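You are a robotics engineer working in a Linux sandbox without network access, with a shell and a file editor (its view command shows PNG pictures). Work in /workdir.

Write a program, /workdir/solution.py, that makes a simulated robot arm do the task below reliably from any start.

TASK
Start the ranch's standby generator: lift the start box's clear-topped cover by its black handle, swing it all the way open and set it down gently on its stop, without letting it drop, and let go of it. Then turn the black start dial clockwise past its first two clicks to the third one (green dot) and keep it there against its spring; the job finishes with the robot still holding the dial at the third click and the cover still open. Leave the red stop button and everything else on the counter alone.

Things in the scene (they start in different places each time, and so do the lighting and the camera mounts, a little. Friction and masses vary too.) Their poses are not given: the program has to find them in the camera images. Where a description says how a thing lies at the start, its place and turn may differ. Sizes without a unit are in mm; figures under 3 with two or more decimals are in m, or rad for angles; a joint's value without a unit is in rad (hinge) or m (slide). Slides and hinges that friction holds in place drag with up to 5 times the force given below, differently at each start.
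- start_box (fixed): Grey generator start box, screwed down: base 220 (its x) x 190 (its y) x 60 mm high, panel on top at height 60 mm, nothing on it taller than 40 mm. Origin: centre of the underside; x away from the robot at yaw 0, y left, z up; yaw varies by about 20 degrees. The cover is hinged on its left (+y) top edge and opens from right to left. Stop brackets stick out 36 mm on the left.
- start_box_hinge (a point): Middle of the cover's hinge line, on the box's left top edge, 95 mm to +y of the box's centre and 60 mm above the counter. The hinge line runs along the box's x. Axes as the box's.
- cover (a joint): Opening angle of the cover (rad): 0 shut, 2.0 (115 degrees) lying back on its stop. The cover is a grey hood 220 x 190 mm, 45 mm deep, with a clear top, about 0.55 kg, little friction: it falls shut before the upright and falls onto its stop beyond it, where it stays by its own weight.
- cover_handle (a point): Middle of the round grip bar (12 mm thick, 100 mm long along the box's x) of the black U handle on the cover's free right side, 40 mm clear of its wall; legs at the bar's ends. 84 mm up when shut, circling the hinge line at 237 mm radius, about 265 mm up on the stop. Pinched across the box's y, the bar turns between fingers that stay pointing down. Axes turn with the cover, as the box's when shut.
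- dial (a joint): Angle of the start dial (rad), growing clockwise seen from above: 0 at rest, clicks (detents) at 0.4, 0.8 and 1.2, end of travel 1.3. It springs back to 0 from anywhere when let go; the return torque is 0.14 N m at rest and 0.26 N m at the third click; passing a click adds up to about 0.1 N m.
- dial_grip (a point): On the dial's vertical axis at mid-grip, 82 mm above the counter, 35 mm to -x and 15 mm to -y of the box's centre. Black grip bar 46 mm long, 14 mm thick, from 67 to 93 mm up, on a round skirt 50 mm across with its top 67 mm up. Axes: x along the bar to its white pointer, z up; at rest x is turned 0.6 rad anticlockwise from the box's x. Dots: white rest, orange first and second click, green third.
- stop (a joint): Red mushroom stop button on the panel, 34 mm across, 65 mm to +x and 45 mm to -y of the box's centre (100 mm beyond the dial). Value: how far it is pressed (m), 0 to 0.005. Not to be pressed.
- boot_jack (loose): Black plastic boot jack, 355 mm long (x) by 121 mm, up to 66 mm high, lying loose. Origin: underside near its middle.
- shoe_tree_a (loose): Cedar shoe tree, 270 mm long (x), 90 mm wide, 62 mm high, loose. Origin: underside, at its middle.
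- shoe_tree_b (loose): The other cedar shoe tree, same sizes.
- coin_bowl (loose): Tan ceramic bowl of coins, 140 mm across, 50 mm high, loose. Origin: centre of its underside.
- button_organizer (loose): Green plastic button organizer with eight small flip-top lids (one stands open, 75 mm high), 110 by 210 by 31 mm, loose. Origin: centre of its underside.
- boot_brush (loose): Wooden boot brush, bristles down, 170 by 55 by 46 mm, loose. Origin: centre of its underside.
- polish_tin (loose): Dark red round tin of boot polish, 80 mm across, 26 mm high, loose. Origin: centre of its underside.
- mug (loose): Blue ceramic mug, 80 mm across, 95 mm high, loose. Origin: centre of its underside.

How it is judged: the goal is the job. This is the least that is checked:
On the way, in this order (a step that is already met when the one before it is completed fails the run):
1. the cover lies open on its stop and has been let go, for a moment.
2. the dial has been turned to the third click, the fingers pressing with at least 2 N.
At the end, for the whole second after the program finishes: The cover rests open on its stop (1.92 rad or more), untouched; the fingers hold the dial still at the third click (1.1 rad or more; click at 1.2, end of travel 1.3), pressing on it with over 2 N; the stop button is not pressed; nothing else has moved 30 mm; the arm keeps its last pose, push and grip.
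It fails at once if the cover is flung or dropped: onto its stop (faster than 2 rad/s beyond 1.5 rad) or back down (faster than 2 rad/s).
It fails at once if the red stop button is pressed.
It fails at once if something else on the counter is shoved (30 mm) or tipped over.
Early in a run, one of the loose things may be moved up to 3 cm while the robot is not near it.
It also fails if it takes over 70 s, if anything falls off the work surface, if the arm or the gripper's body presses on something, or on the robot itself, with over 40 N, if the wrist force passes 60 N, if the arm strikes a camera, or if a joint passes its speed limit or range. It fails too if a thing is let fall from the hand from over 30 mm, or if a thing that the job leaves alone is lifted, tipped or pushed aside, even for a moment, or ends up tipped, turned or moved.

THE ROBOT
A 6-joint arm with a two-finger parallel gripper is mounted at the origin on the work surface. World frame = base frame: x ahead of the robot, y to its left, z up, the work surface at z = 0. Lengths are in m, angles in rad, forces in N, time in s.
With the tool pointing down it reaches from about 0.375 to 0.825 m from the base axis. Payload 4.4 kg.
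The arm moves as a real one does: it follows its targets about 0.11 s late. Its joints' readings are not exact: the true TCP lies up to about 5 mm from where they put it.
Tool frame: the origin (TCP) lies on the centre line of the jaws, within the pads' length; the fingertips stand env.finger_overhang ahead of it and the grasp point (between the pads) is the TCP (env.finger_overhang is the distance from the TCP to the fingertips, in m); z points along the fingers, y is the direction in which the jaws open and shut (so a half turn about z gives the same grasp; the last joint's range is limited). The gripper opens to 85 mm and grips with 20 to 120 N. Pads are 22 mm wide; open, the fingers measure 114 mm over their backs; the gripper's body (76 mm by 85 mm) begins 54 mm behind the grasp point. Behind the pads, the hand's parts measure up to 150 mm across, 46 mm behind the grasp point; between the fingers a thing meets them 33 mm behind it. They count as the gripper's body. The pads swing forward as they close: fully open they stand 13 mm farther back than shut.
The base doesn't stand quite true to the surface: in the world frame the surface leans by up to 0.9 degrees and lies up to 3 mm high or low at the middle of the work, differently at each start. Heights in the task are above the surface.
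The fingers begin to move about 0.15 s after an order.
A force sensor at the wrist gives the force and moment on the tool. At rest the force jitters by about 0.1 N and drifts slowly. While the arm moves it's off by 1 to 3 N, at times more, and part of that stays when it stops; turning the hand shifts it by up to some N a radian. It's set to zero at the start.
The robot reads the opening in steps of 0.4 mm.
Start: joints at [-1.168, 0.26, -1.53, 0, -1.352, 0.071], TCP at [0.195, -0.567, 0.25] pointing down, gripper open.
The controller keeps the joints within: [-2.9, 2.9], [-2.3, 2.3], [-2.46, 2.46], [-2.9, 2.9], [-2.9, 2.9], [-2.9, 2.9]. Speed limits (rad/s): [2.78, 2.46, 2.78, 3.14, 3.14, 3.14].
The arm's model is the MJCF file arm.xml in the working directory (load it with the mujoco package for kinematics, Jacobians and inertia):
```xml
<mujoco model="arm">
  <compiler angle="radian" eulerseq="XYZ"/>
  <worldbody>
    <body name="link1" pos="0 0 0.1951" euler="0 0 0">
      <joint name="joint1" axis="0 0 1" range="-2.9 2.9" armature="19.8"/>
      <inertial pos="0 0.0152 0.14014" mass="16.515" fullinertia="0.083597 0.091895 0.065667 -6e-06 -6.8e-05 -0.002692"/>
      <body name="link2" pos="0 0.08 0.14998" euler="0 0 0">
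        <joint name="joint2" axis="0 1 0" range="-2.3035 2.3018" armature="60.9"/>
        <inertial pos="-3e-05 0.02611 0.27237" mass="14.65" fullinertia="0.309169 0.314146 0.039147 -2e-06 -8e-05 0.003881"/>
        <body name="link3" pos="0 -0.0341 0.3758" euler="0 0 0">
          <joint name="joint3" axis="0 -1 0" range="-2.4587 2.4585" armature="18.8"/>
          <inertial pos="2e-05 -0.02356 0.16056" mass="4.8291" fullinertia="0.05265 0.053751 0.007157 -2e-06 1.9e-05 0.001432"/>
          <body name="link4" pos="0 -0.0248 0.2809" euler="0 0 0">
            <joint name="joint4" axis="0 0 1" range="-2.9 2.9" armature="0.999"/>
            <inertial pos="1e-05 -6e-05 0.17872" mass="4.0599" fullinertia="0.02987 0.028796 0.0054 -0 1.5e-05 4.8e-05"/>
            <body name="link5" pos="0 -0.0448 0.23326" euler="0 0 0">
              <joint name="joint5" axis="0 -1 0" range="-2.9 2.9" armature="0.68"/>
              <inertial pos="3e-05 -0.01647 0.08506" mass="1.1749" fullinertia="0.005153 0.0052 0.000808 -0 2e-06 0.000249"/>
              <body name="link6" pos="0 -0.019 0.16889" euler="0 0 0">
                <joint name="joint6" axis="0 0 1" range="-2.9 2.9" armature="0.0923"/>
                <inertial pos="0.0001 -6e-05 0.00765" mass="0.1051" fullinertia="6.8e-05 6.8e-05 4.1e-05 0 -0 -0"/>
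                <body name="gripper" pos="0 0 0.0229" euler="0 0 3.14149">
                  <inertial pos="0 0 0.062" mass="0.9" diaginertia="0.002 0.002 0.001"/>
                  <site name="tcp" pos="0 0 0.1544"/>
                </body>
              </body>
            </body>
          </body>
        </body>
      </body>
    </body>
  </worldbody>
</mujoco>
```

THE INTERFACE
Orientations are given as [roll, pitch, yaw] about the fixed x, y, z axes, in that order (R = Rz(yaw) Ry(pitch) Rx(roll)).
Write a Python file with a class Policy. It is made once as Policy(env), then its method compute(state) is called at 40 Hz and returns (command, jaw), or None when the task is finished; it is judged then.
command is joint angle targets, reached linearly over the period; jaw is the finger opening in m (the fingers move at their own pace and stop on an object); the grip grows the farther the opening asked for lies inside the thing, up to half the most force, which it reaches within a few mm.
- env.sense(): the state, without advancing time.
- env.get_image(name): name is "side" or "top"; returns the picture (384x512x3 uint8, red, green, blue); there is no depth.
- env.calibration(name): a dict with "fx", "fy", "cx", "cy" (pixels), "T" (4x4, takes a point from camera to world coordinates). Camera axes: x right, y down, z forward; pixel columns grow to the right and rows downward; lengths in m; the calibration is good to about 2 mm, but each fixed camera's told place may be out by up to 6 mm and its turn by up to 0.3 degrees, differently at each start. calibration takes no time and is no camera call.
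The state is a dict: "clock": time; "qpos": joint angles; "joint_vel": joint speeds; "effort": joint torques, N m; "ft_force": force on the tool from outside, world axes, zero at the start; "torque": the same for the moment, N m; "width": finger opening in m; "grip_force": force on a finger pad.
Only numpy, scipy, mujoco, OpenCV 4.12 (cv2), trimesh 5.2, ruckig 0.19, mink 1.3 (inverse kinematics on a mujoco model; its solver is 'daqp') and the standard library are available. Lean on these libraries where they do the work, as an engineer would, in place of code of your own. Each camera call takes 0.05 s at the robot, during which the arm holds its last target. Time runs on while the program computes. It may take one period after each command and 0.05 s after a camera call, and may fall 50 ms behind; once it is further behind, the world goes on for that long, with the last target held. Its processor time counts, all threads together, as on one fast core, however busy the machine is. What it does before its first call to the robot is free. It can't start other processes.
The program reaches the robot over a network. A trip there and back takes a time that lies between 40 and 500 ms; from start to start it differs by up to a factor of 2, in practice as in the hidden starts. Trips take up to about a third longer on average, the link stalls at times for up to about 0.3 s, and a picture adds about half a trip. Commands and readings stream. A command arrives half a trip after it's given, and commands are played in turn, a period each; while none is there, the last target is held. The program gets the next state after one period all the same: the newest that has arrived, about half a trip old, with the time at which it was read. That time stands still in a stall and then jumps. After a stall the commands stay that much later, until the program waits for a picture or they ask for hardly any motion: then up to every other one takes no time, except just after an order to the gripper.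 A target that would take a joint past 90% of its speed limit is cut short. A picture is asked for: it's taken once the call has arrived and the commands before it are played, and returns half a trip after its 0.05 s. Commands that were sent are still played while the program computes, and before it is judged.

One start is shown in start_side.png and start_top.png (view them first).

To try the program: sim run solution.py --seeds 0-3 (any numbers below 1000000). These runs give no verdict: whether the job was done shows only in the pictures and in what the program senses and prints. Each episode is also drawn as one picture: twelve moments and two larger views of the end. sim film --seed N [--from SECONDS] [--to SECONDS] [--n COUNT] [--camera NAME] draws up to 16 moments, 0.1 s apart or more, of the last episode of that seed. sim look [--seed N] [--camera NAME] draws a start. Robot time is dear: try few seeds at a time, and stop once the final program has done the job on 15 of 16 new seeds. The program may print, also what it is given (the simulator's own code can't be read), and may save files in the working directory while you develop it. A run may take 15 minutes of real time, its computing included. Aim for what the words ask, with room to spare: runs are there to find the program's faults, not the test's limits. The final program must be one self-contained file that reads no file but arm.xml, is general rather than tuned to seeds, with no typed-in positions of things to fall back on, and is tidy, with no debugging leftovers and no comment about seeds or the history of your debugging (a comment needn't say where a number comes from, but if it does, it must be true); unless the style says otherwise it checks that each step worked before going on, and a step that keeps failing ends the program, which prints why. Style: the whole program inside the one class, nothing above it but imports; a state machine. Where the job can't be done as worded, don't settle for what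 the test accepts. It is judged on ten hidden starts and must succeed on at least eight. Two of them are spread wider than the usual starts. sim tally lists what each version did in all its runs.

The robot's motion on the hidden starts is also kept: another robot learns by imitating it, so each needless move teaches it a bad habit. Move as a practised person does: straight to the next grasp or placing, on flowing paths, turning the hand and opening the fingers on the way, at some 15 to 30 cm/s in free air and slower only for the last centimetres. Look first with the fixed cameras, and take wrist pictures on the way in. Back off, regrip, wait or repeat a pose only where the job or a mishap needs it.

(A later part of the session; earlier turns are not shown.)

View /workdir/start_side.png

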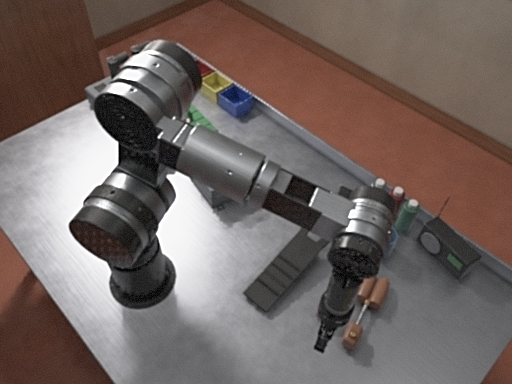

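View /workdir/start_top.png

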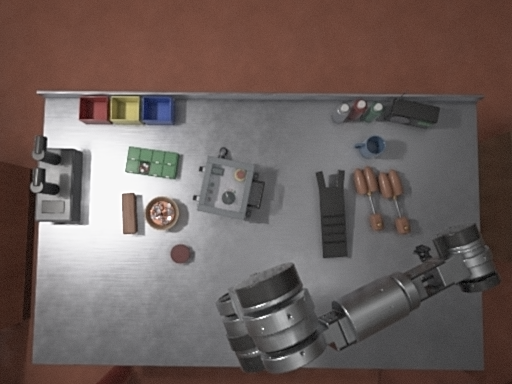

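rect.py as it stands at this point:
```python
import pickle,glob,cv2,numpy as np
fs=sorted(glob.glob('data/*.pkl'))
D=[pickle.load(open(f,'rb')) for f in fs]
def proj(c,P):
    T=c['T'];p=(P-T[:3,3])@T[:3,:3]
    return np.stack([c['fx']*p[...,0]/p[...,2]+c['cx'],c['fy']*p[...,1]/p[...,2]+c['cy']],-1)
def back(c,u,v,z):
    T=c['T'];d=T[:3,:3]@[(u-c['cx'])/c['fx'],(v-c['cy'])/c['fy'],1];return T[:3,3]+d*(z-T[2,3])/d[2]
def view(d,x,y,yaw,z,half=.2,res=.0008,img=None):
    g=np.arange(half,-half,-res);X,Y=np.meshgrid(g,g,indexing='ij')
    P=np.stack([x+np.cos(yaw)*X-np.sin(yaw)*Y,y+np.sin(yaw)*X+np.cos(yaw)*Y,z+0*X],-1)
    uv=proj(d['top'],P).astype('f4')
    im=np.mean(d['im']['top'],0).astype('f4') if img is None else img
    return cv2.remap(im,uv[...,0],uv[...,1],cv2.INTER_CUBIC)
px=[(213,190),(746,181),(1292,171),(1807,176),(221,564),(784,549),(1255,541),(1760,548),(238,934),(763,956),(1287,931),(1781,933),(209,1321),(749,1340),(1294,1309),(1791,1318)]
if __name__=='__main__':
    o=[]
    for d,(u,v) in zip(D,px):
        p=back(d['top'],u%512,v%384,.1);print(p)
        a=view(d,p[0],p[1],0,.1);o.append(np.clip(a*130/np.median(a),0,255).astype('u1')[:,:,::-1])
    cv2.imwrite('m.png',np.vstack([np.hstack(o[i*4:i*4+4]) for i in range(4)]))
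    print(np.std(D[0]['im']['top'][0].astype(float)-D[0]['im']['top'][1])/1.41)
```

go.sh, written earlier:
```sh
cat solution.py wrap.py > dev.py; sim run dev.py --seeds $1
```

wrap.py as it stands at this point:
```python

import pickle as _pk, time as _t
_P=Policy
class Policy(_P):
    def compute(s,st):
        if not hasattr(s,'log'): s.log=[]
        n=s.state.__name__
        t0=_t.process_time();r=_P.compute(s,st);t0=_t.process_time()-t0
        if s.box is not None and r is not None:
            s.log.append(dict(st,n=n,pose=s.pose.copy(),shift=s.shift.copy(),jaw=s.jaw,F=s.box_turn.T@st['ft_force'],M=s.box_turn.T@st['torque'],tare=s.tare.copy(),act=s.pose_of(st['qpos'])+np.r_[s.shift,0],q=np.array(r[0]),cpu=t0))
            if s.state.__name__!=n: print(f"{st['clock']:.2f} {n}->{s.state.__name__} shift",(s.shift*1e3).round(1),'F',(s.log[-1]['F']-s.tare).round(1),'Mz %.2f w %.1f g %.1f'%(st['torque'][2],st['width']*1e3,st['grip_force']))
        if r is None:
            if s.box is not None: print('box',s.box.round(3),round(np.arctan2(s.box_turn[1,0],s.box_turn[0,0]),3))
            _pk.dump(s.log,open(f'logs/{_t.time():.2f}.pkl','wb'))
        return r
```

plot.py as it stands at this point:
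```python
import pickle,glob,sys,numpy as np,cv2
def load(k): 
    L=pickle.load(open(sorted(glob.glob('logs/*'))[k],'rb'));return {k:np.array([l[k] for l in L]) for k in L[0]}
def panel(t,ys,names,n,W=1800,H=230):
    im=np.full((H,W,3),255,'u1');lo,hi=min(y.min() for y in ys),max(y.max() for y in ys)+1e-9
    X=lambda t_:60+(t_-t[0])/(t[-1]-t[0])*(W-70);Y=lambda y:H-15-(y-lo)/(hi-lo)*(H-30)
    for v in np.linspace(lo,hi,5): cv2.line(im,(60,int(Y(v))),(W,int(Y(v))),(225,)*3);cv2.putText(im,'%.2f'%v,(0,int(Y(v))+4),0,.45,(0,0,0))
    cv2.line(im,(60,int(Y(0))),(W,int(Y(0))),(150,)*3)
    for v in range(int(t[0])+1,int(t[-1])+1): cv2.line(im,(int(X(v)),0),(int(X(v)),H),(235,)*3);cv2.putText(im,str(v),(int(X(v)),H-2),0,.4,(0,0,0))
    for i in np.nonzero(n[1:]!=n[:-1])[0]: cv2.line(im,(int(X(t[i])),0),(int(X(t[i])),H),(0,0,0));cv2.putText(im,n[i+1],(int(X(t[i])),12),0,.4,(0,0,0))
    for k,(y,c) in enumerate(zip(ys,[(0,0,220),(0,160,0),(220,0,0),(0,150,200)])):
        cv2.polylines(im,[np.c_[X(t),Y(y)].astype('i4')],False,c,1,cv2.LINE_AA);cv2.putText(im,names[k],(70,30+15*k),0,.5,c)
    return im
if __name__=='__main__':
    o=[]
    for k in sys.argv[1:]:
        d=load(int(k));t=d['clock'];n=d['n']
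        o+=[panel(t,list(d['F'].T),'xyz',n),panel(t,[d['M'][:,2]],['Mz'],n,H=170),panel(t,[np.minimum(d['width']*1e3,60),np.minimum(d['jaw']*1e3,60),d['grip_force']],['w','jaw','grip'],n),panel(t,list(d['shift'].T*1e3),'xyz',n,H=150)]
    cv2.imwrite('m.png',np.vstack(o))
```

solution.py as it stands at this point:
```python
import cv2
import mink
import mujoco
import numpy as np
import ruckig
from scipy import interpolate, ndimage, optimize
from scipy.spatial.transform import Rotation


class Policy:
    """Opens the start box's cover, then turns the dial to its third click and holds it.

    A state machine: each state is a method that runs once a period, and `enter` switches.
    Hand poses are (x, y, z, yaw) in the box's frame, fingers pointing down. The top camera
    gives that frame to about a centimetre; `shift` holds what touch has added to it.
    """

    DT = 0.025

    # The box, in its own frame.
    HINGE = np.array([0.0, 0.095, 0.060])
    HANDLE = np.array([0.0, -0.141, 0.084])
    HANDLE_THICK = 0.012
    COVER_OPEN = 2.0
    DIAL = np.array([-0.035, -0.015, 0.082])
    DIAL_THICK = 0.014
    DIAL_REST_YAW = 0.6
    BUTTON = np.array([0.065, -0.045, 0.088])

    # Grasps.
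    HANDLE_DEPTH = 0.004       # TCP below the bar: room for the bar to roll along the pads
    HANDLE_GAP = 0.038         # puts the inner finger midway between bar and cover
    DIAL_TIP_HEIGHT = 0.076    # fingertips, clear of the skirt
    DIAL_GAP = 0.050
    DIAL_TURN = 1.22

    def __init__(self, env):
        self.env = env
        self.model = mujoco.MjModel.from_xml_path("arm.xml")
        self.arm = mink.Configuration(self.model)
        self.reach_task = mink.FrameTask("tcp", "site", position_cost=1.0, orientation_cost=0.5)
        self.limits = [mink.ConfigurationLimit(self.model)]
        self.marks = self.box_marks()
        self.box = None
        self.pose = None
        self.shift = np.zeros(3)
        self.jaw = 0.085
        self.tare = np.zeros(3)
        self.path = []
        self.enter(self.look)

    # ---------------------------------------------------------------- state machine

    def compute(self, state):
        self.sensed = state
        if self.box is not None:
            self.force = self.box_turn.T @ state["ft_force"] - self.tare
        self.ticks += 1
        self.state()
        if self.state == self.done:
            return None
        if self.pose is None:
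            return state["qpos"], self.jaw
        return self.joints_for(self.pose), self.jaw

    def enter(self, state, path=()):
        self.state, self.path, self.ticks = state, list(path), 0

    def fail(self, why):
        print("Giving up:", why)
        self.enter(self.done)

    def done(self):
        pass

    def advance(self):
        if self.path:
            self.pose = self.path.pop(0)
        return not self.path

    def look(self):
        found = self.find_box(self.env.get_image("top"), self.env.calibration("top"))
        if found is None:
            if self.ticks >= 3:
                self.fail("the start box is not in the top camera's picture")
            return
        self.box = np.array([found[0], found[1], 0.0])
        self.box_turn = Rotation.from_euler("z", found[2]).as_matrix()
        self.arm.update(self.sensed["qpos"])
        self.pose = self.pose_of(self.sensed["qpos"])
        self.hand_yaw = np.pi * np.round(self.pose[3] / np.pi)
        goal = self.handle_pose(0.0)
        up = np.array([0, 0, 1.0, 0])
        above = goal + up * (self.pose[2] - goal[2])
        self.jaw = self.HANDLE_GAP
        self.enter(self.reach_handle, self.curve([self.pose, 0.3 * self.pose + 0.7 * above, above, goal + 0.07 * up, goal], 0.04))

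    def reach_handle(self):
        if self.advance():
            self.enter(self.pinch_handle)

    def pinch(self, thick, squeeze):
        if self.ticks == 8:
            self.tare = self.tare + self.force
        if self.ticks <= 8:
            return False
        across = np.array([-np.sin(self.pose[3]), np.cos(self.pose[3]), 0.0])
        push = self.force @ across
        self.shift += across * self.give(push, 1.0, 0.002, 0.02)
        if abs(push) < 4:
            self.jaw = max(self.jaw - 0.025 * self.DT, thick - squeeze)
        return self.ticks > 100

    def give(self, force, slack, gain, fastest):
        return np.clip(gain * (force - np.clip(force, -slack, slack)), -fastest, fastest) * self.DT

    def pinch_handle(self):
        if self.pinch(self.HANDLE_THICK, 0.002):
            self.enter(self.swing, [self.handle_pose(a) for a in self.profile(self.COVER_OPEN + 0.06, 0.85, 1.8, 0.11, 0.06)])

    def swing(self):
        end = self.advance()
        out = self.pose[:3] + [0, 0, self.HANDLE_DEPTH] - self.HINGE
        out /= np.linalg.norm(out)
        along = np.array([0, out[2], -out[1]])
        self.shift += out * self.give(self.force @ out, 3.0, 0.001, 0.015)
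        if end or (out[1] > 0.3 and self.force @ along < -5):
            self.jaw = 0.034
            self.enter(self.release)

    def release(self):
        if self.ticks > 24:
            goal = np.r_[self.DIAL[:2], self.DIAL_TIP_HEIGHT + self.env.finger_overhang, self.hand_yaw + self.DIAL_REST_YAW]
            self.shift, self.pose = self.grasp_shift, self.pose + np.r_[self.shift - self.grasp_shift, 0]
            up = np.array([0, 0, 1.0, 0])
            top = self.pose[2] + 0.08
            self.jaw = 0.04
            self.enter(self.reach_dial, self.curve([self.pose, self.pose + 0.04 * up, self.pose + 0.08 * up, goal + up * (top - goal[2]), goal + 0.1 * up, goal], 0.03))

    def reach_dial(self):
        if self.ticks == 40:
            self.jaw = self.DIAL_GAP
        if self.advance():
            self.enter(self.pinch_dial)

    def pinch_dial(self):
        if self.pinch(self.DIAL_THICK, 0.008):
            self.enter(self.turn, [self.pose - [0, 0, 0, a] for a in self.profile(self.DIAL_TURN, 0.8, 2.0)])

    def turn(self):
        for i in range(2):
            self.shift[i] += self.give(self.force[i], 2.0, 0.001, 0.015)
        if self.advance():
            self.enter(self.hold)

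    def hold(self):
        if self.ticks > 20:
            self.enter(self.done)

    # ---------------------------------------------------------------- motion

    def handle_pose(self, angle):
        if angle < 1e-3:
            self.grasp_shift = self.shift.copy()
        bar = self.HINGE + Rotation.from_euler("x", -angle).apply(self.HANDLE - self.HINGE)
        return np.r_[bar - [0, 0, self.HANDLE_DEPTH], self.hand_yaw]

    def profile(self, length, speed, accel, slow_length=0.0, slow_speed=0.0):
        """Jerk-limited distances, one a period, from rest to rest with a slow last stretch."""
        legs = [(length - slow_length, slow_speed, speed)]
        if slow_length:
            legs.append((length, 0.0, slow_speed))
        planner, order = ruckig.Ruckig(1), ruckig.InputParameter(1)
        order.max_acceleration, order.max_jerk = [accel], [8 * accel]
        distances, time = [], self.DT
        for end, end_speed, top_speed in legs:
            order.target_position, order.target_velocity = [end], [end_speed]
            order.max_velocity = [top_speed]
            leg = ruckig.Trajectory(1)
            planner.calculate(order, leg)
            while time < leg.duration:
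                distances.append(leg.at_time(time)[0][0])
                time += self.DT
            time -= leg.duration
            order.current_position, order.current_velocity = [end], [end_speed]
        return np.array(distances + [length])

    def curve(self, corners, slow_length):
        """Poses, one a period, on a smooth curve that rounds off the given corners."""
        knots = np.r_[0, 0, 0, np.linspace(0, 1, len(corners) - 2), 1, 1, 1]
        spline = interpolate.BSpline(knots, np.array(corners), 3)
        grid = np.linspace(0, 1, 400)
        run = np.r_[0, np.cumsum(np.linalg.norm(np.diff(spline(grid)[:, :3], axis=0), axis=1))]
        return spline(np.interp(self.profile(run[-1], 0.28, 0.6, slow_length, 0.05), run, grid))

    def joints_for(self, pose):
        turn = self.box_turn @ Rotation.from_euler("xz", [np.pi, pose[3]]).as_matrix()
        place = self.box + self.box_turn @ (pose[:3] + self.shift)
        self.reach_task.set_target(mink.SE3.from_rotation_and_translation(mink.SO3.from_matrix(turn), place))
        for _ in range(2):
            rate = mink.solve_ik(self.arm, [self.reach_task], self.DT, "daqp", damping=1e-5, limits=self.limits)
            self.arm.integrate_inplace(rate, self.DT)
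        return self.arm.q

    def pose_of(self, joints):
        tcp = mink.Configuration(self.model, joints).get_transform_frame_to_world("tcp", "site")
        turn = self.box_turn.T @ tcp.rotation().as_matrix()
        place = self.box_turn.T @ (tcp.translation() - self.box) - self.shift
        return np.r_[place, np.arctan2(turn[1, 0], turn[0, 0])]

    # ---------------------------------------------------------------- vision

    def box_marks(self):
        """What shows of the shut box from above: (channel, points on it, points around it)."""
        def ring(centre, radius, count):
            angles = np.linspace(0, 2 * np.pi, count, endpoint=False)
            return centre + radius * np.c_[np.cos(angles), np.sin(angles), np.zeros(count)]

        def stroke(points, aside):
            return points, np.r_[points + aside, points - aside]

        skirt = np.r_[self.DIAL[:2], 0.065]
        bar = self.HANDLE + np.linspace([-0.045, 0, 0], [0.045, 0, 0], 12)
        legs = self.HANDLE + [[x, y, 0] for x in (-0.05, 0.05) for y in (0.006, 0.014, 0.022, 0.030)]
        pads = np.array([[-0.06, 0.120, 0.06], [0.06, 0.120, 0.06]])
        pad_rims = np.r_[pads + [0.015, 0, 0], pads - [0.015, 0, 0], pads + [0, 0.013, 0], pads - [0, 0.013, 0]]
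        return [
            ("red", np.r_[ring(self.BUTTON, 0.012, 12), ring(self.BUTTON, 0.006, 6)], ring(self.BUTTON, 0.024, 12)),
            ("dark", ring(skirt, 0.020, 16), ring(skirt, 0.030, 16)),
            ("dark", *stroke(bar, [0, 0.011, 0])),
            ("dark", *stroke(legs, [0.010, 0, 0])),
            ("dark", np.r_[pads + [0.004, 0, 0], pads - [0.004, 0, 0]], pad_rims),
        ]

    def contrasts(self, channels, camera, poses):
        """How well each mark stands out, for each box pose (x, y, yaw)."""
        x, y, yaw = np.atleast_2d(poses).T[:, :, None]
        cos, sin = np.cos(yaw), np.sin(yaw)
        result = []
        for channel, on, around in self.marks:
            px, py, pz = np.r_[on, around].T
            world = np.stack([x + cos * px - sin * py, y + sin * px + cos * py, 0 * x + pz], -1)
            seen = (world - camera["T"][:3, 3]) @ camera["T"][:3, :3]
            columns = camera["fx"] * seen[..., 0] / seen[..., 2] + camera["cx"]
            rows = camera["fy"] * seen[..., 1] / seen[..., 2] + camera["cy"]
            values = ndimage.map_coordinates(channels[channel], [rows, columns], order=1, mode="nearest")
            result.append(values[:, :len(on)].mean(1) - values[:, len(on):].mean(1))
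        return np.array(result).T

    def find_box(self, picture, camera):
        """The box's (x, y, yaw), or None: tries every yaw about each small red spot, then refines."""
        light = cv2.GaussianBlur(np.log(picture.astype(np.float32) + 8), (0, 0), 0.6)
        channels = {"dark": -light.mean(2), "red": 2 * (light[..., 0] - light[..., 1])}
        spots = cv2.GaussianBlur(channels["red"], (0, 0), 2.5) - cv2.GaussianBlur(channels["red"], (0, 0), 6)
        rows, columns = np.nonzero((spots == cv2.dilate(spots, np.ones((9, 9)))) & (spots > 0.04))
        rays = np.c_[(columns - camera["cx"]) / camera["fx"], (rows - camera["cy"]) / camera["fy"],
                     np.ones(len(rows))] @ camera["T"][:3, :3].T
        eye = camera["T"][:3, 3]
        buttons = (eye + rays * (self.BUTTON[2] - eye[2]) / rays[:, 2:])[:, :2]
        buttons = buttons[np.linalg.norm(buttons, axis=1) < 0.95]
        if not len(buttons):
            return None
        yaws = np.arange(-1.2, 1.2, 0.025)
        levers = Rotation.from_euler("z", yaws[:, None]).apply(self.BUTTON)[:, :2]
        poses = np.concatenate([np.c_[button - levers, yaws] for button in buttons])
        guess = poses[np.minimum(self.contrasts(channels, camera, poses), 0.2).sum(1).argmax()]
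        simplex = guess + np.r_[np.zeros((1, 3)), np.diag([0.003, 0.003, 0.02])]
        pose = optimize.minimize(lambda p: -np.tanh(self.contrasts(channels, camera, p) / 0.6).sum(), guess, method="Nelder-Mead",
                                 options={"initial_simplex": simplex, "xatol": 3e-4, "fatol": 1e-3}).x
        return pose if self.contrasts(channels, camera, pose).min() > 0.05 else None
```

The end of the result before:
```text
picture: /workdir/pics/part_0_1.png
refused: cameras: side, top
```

```bash
cd /workdir; python - <<'E'
s=open('solution.py').read()
def R(a,b):
    global s
    assert a in s,a
    s=s.replace(a,b)
R('    HANDLE_GAP =','    HANDLE_LEAN = 0.28\n    HANDLE_GAP =')
R('''        up = np.array([0, 0, 1.0, 0])
        above = goal + up * (self.pose[2] - goal[2])
''','''        up = np.array([0, -np.tan(self.HANDLE_LEAN), 1.0, 0, 0])
        above = goal + up * 0.14
''')
R('goal + 0.07 * up, goal], 0.04)','goal + 0.07 * up, goal], 0.03)')
R('across = np.array([-np.sin(self.pose[3]), np.cos(self.pose[3]), 0.0])','across = self.hand_turn(self.pose)[:, 1]')
R('self.hand_yaw + self.DIAL_REST_YAW]','self.hand_yaw + self.DIAL_REST_YAW, 0]')
R('self.grasp_shift, 0]','self.grasp_shift, 0, 0]')
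R('[0, 0, 1.0, 0])','[0, 0, 1.0, 0, 0])')
R('[0, 0, 0, a]','[0, 0, 0, a, 0]')
R('''        return np.r_[bar - [0, 0, self.HANDLE_DEPTH], self.hand_yaw]
''','''        lean = self.HANDLE_LEAN * (1 - angle / self.COVER_OPEN)
        return np.r_[bar + self.HANDLE_DEPTH * np.array([0, np.sin(lean), -np.cos(lean)]), self.hand_yaw, lean]

    def hand_turn(self, pose):
        return Rotation.from_euler("xzx", [np.pi, pose[3], pose[4]]).as_matrix()
''')
R('Rotation.from_euler("xz", [np.pi, pose[3]]).as_matrix()','self.hand_turn(pose)')
R('turn[0, 0])]','turn[0, 0]), np.arctan2(turn[1, 2], -turn[2, 2])]')
R('slow_length, 0.05)','slow_length, 0.035)')
open('solution.py','w').write(s)
s=open('wrap.py').read()
R("s.log=[]","s.log=[];s.f=open(f'logs/{_t.time():.2f}.pkl','wb',buffering=0)")
R("np.r_[s.shift,0]","np.r_[s.shift,0,0]")
R("            if s.state.__name__!=n","            s.f.write(_pk.dumps(s.log[-1]))\n            if s.state.__name__!=n")
R("            _pk.dump(s.log,open(f'logs/{_t.time():.2f}.pkl','wb'))\n","")
open('wrap.py','w').write(s)
s=open('plot.py').read()
R("    L=pickle.load(open(sorted(glob.glob('logs/*'))[k],'rb'));return","""    f=open(sorted(glob.glob('logs/*'))[k],'rb');L=[]
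    while f.peek(1): L.append(pickle.load(f))
    return""")
open('plot.py','w').write(s)
E
sh go.sh 0-1; python plot.py -2 -1
```

View /workdir/m.png

```text
seed 0: stopped at 5.30 s: the force at the wrist passed 60 N (5.3 s, 0.11 s of it while the program computed)
  peaks (forces smoothed over 0.04 s; joint_speed as a share of its limit): {'wrist_N': 61.54, 'joint_speed': 0.18}
  printed:
    0.00 look->reach_handle shift [0. 0. 0.] F [0. 0. 0.] Mz 0.00 w 85.6 g 0.0
    3.98 reach_handle->pinch_handle shift [0. 0. 0.] F [-0.8 -0.3  0.4] Mz 0.01 w 38.1 g 0.0
seed 1: stopped at 5.00 s: the force at the wrist passed 60 N (5.0 s, 0.09 s of it while the program computed)
  peaks (forces smoothed over 0.04 s; joint_speed as a share of its limit): {'wrist_N': 60.29, 'joint_speed': 0.34}
  printed:
    0.00 look->reach_handle shift [0. 0. 0.] F [0. 0. 0.] Mz 0.00 w 85.6 g 0.0
    4.36 reach_handle->pinch_handle shift [0. 0. 0.] F [-0.2 -9.4  4.3] Mz -0.04 w 38.1 g 4.0
seed 0 drawn, picture: /workdir/pics/film_20_0.png
seed 1 drawn, picture: /workdir/pics/film_20_1.png
2 run
```

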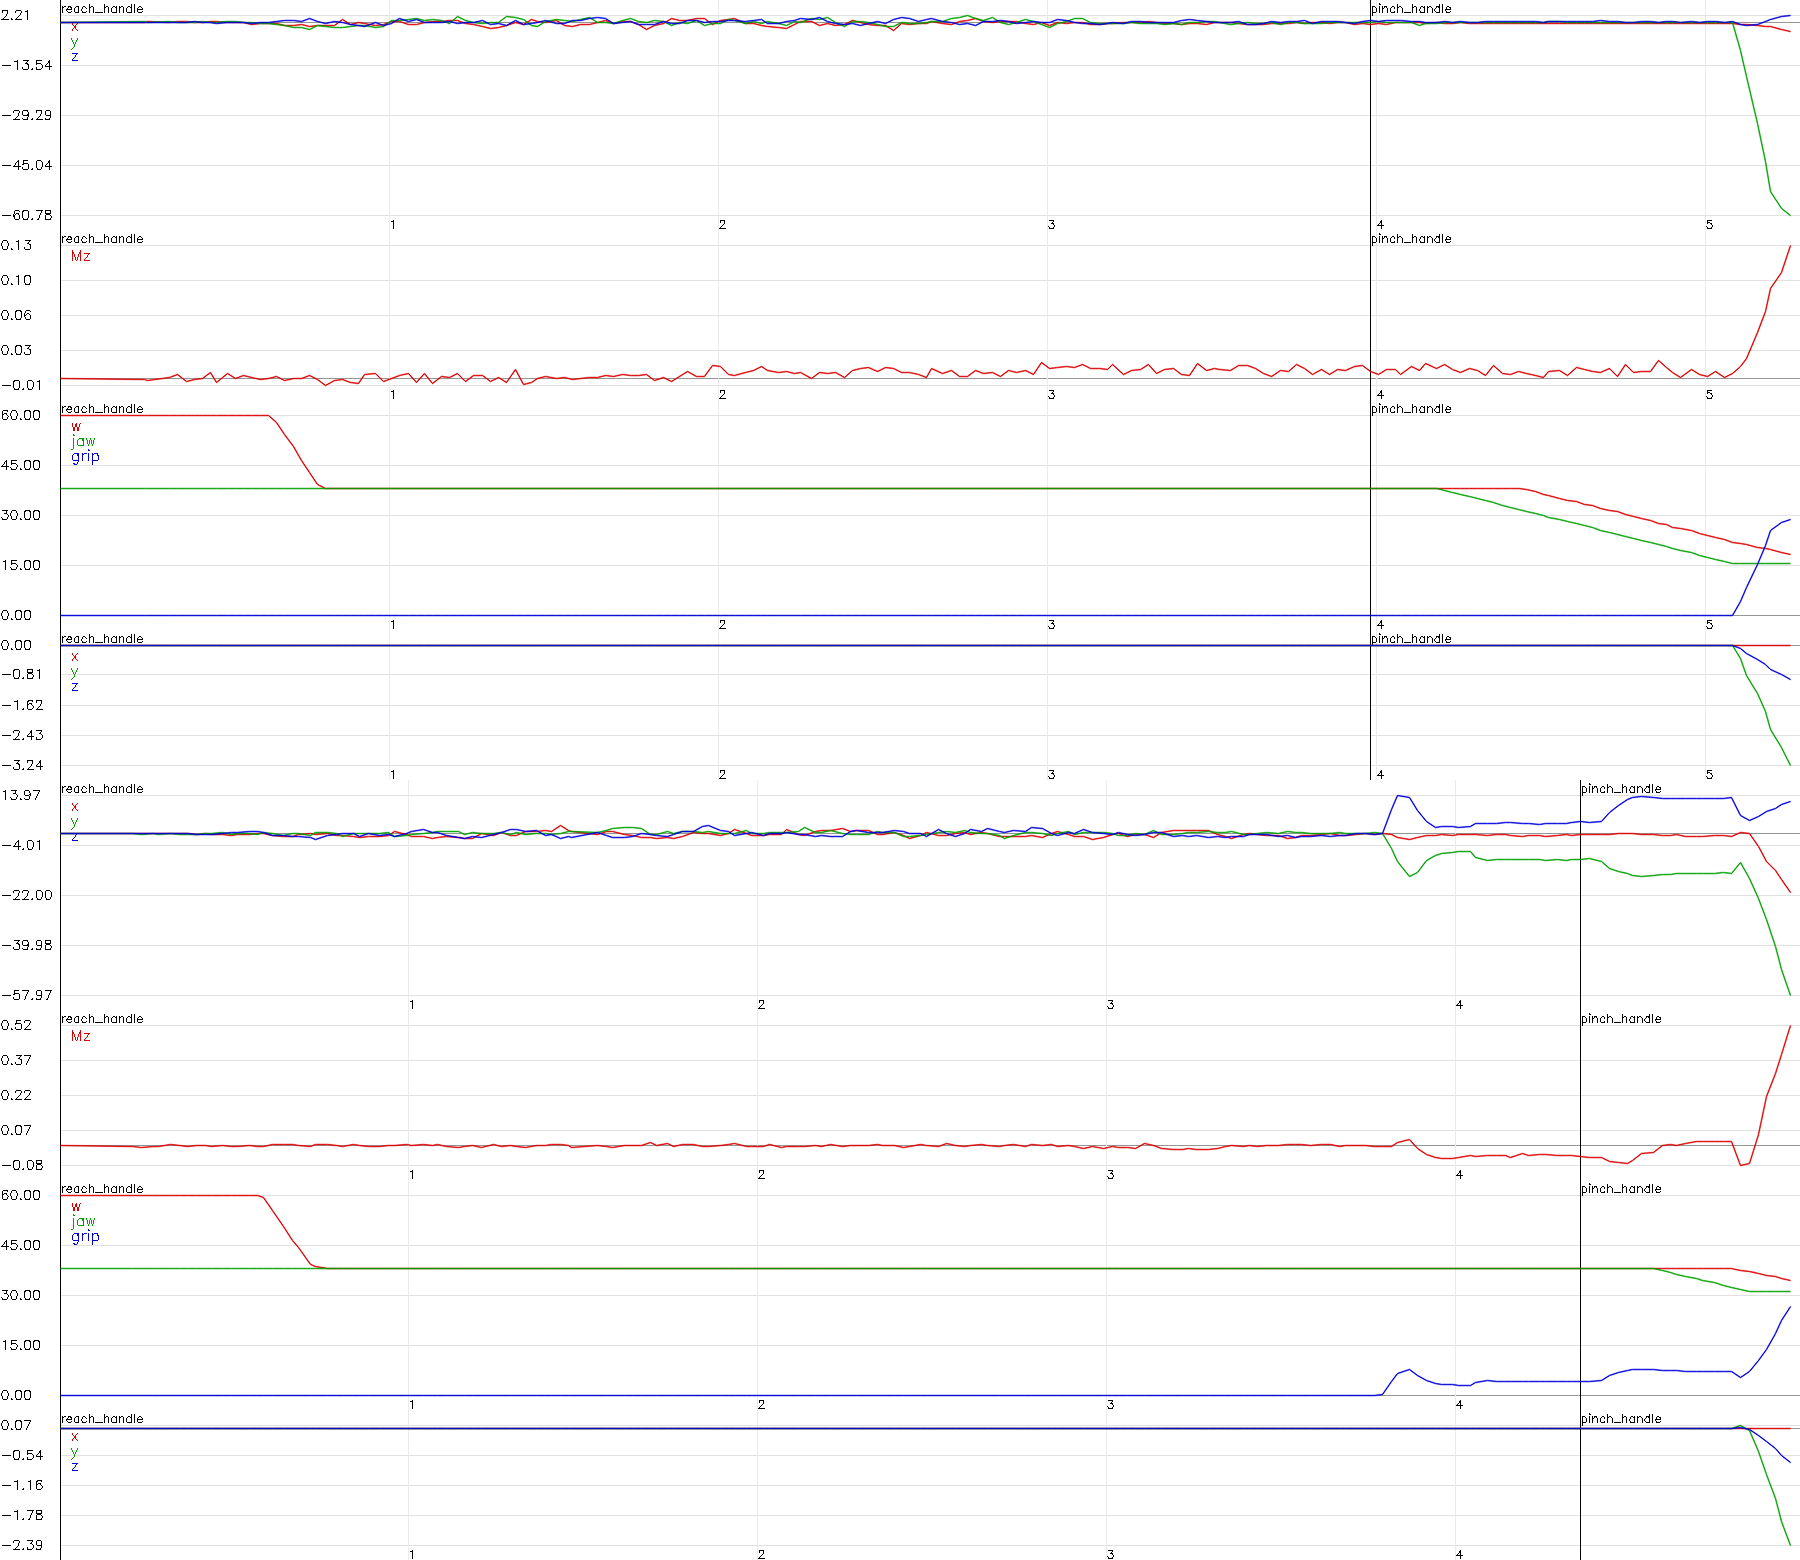

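```bash
cd /workdir; mkdir -p hov; cat solution.py > dev.py; cat >> dev.py <<'E'
import pickle,time
_P=Policy
class Policy(_P):
    HANDLE_LEAN=0.5
    def look(s):
        s.first={n:s.env.get_image(n) for n in('top',)}
        _P.look(s)
        g=s.handle_pose(0.);up=np.array([0,-np.sin(.5),np.cos(.5),0,0]);g=g+.06*up
        s.enter(s.reach_handle,s.curve([s.pose,.5*s.pose+.5*(g+.1*up),g+.1*up,g+.04*up,g],0))
    def pinch_handle(s):
        if s.ticks<4: return
        d=dict(first=s.first,im={n:s.env.get_image(n) for n in('top','side')},st=s.env.sense(),box=s.box,R=s.box_turn,pose=s.pose,**{n:s.env.calibration(n) for n in('top','side')})
        pickle.dump(d,open(f'hov/{time.time():.2f}.pkl','wb'));s.enter(s.done)
E
sim run dev.py --seeds 0-7 | grep -v drawn; cat > hv.py <<'E'
from rect import *
H=[pickle.load(open(f,'rb')) for f in sorted(glob.glob('hov/*'))]
if __name__=='__main__':
  o=[]
  for d in H:
    p=d['box']+d['R']@d['pose'][:3]
    for n in('top','side'):
        u,v=proj(d[n],p);a=cv2.warpAffine(d['im'][n],np.array([[6,0,240-6*u],[0,6,240-6*v]]),(480,480),flags=cv2.INTER_CUBIC)
        a=np.clip(255*(a/np.median(a)*.45)**.7,0,255).astype('u1')[:,:,::-1].copy();cv2.circle(a,(240,240),3,(0,0,255),-1);o.append(a)
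  cv2.imwrite('m.png',np.vstack([np.hstack(o[i*4:i*4+4]) for i in range(4)]))
E
python hv.py
```

View /workdir/m.png

```text
seed 0: ran (4.78 s, 0.11 s of it while the program computed)
  peaks (forces smoothed over 0.04 s; joint_speed as a share of its limit): {'wrist_N': 1.06, 'joint_speed': 0.14}
seed 1: ran (5.1 s, 0.11 s of it while the program computed)
  peaks (forces smoothed over 0.04 s; joint_speed as a share of its limit): {'wrist_N': 0.97, 'joint_speed': 0.33}
seed 2: ran (4.41 s, 0.08 s of it while the program computed)
  peaks (forces smoothed over 0.04 s; joint_speed as a share of its limit): {'wrist_N': 1.06, 'joint_speed': 0.12}
seed 3: ran (4.72 s, 0.1 s of it while the program computed)
  peaks (forces smoothed over 0.04 s; joint_speed as a share of its limit): {'wrist_N': 1.19, 'joint_speed': 0.17}
seed 4: ran (4.35 s, 0.12 s of it while the program computed)
  peaks (forces smoothed over 0.04 s; joint_speed as a share of its limit): {'wrist_N': 0.93, 'joint_speed': 0.13}
seed 5: ran (4.86 s, 0.08 s of it while the program computed)
  peaks (forces smoothed over 0.04 s; joint_speed as a share of its limit): {'wrist_N': 1.24, 'joint_speed': 0.14}
seed 6: ran (5.16 s, 0.09 s of it while the program computed)
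  peaks (forces smoothed over 0.04 s; joint_speed as a share of its limit): {'wrist_N': 1.81, 'joint_speed': 0.14}
seed 7: ran (5.13 s, 0.09 s of it while the program computed)
  peaks (forces smoothed over 0.04 s; joint_speed as a share of its limit): {'wrist_N': 1.83, 'joint_speed': 0.15}
8 run
```

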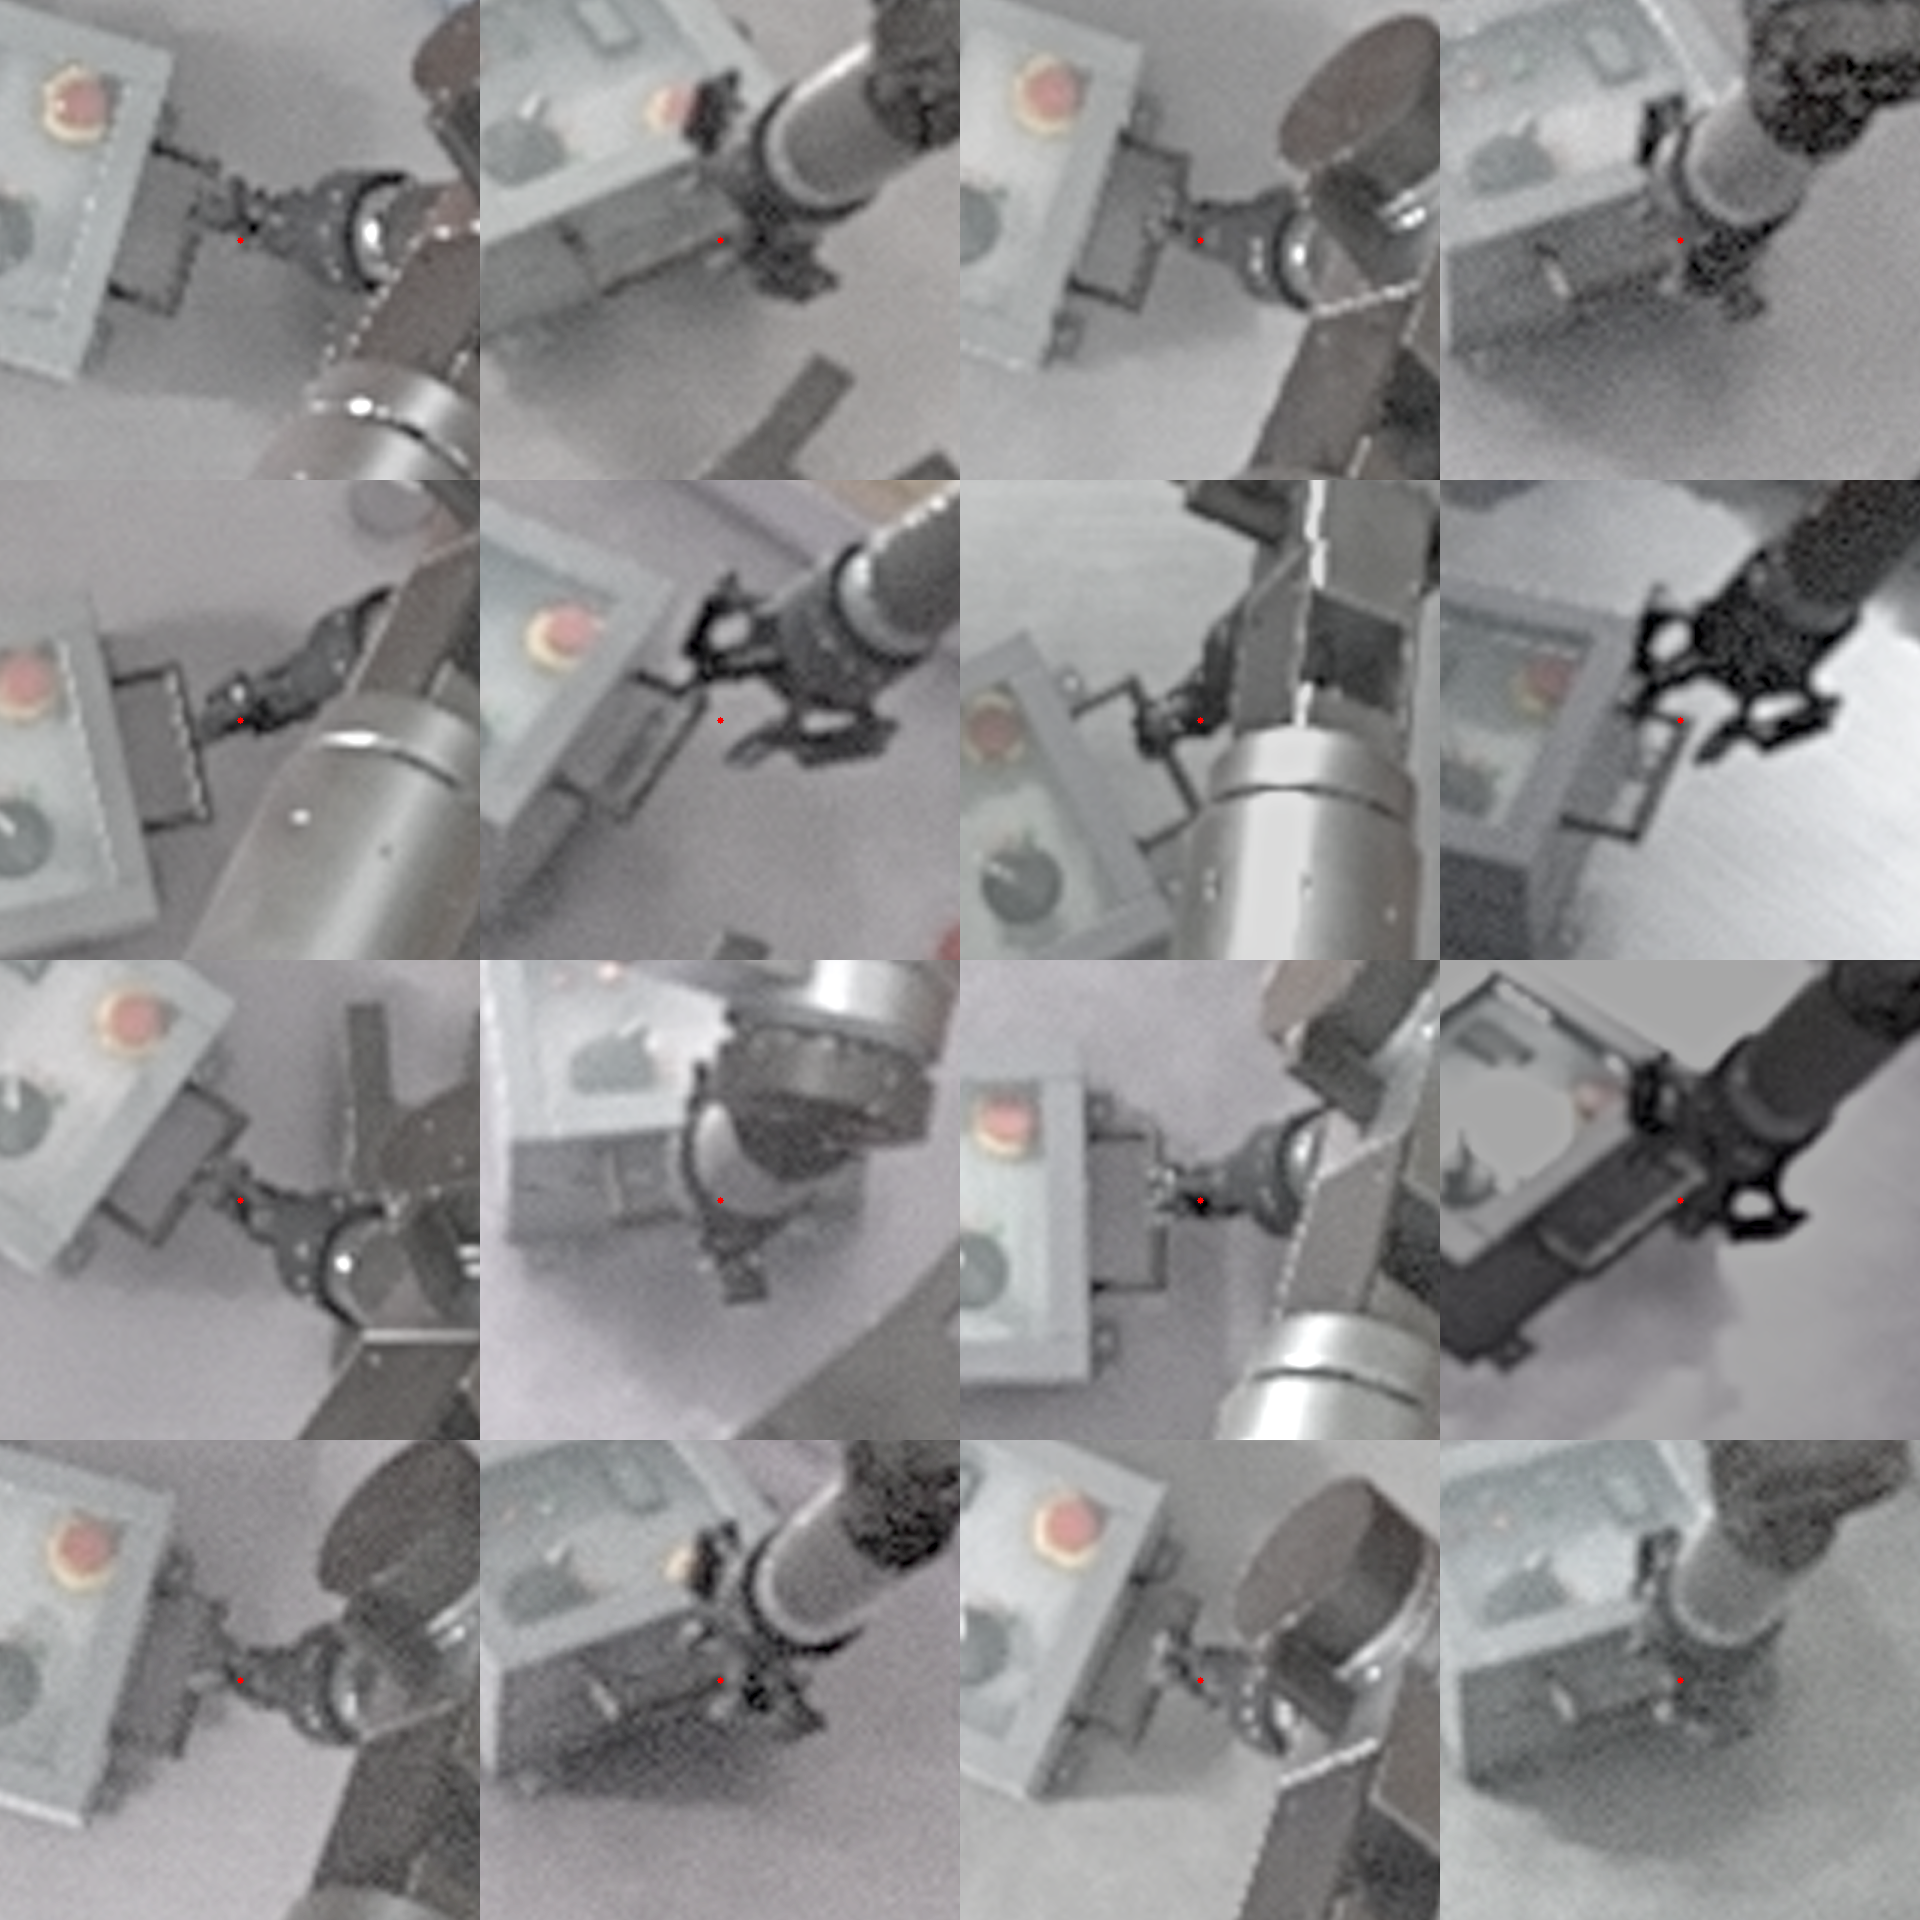

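```bash
cd /workdir; cat > cal.py <<'E'
from rect import *
def feat(a,k):
    l=np.log(a+8)
    f=(l[...,2]-l[...,0]) if k=='b' else (l[...,0]-l[...,1]) if k=='r' else l.mean(2)
    return (cv2.GaussianBlur(f,(0,0),2)-cv2.GaussianBlur(f,(0,0),12)).astype('f4')
c=D[1]['top'];E=[]
for (u,v,z,k,h) in[(130,113,.06,'b',.16),(362,110,.11,'r',.08),(422,252,.27,'l',.06),(380,295,.72,'l',.1),(270,320,.8,'l',.1)]:
    p=back(c,u,v,z);T=feat(view(D[1],p[0],p[1],0,z,h,.001),k);e=[]
    for d in D:
        r=cv2.matchTemplate(feat(view(d,p[0],p[1],0,z,h+.03,.001),k),T,cv2.TM_CCOEFF_NORMED)
        i=np.unravel_index(r.argmax(),r.shape);e.append([30-i[0],30-i[1]])
    e=np.array(e,float);e-=e.mean(0);E.append(e);print(p.round(2),e.std(0).round(1))
print(np.hstack(E).round().astype(int))
E
python cal.py
```

```text
[0.8  0.49 0.06] [5.3 4. ]
[ 0.79 -0.43  0.11] [4.3 4.4]
[ 0.25 -0.57  0.27] [3.8 4.1]
[ 0.19 -0.29  0.72] [3.4 3.4]
[ 0.16 -0.05  0.8 ] [15.5 12.9]
[[ -7   6  -5  12  -5  10  -2   8 -11  -1]
 [  7   2   3  -2   3   2   3   0  26  22]
 [  9   3   7  -2   8  -2   4  -1  -5  -7]
 [ -5  -6  -7  -1  -6   2  -5   1 -11  -6]
 [  2  -2  -6   0  -3   1  -3   2  -9  -7]
 [  0  -5   1  -8   2  -7  -2  -5  -9 -11]
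 [ -5  -5   1  -4  -1  -5   1  -3  26  22]
 [  0   1   0  -3   3  -1  -4  -4 -12 -12]
 [ -1  -6   1  -5  -2  -5   1  -2  26  22]
 [  5  -3   6   2   5   0   6   3  26  22]
 [  1  -2  -2   0  -3   2   1  -1  -6 -10]
 [-11  -4  -6  -1  -4  -3  -7  -2 -15  -9]
 [  3   2   1   1  -1   5  -1   5  -9  -4]
 [  6   4   6   1   2   2   4   1  -4  -8]
 [ -5   4   0   4  -3   0  -2   5 -11  -4]
 [ -1   4  -4   4   2   3  -1   0  -9  -7]]
/workdir/cal.py:3: RuntimeWarning: invalid value encountered in log
  l=np.log(a+8)
```

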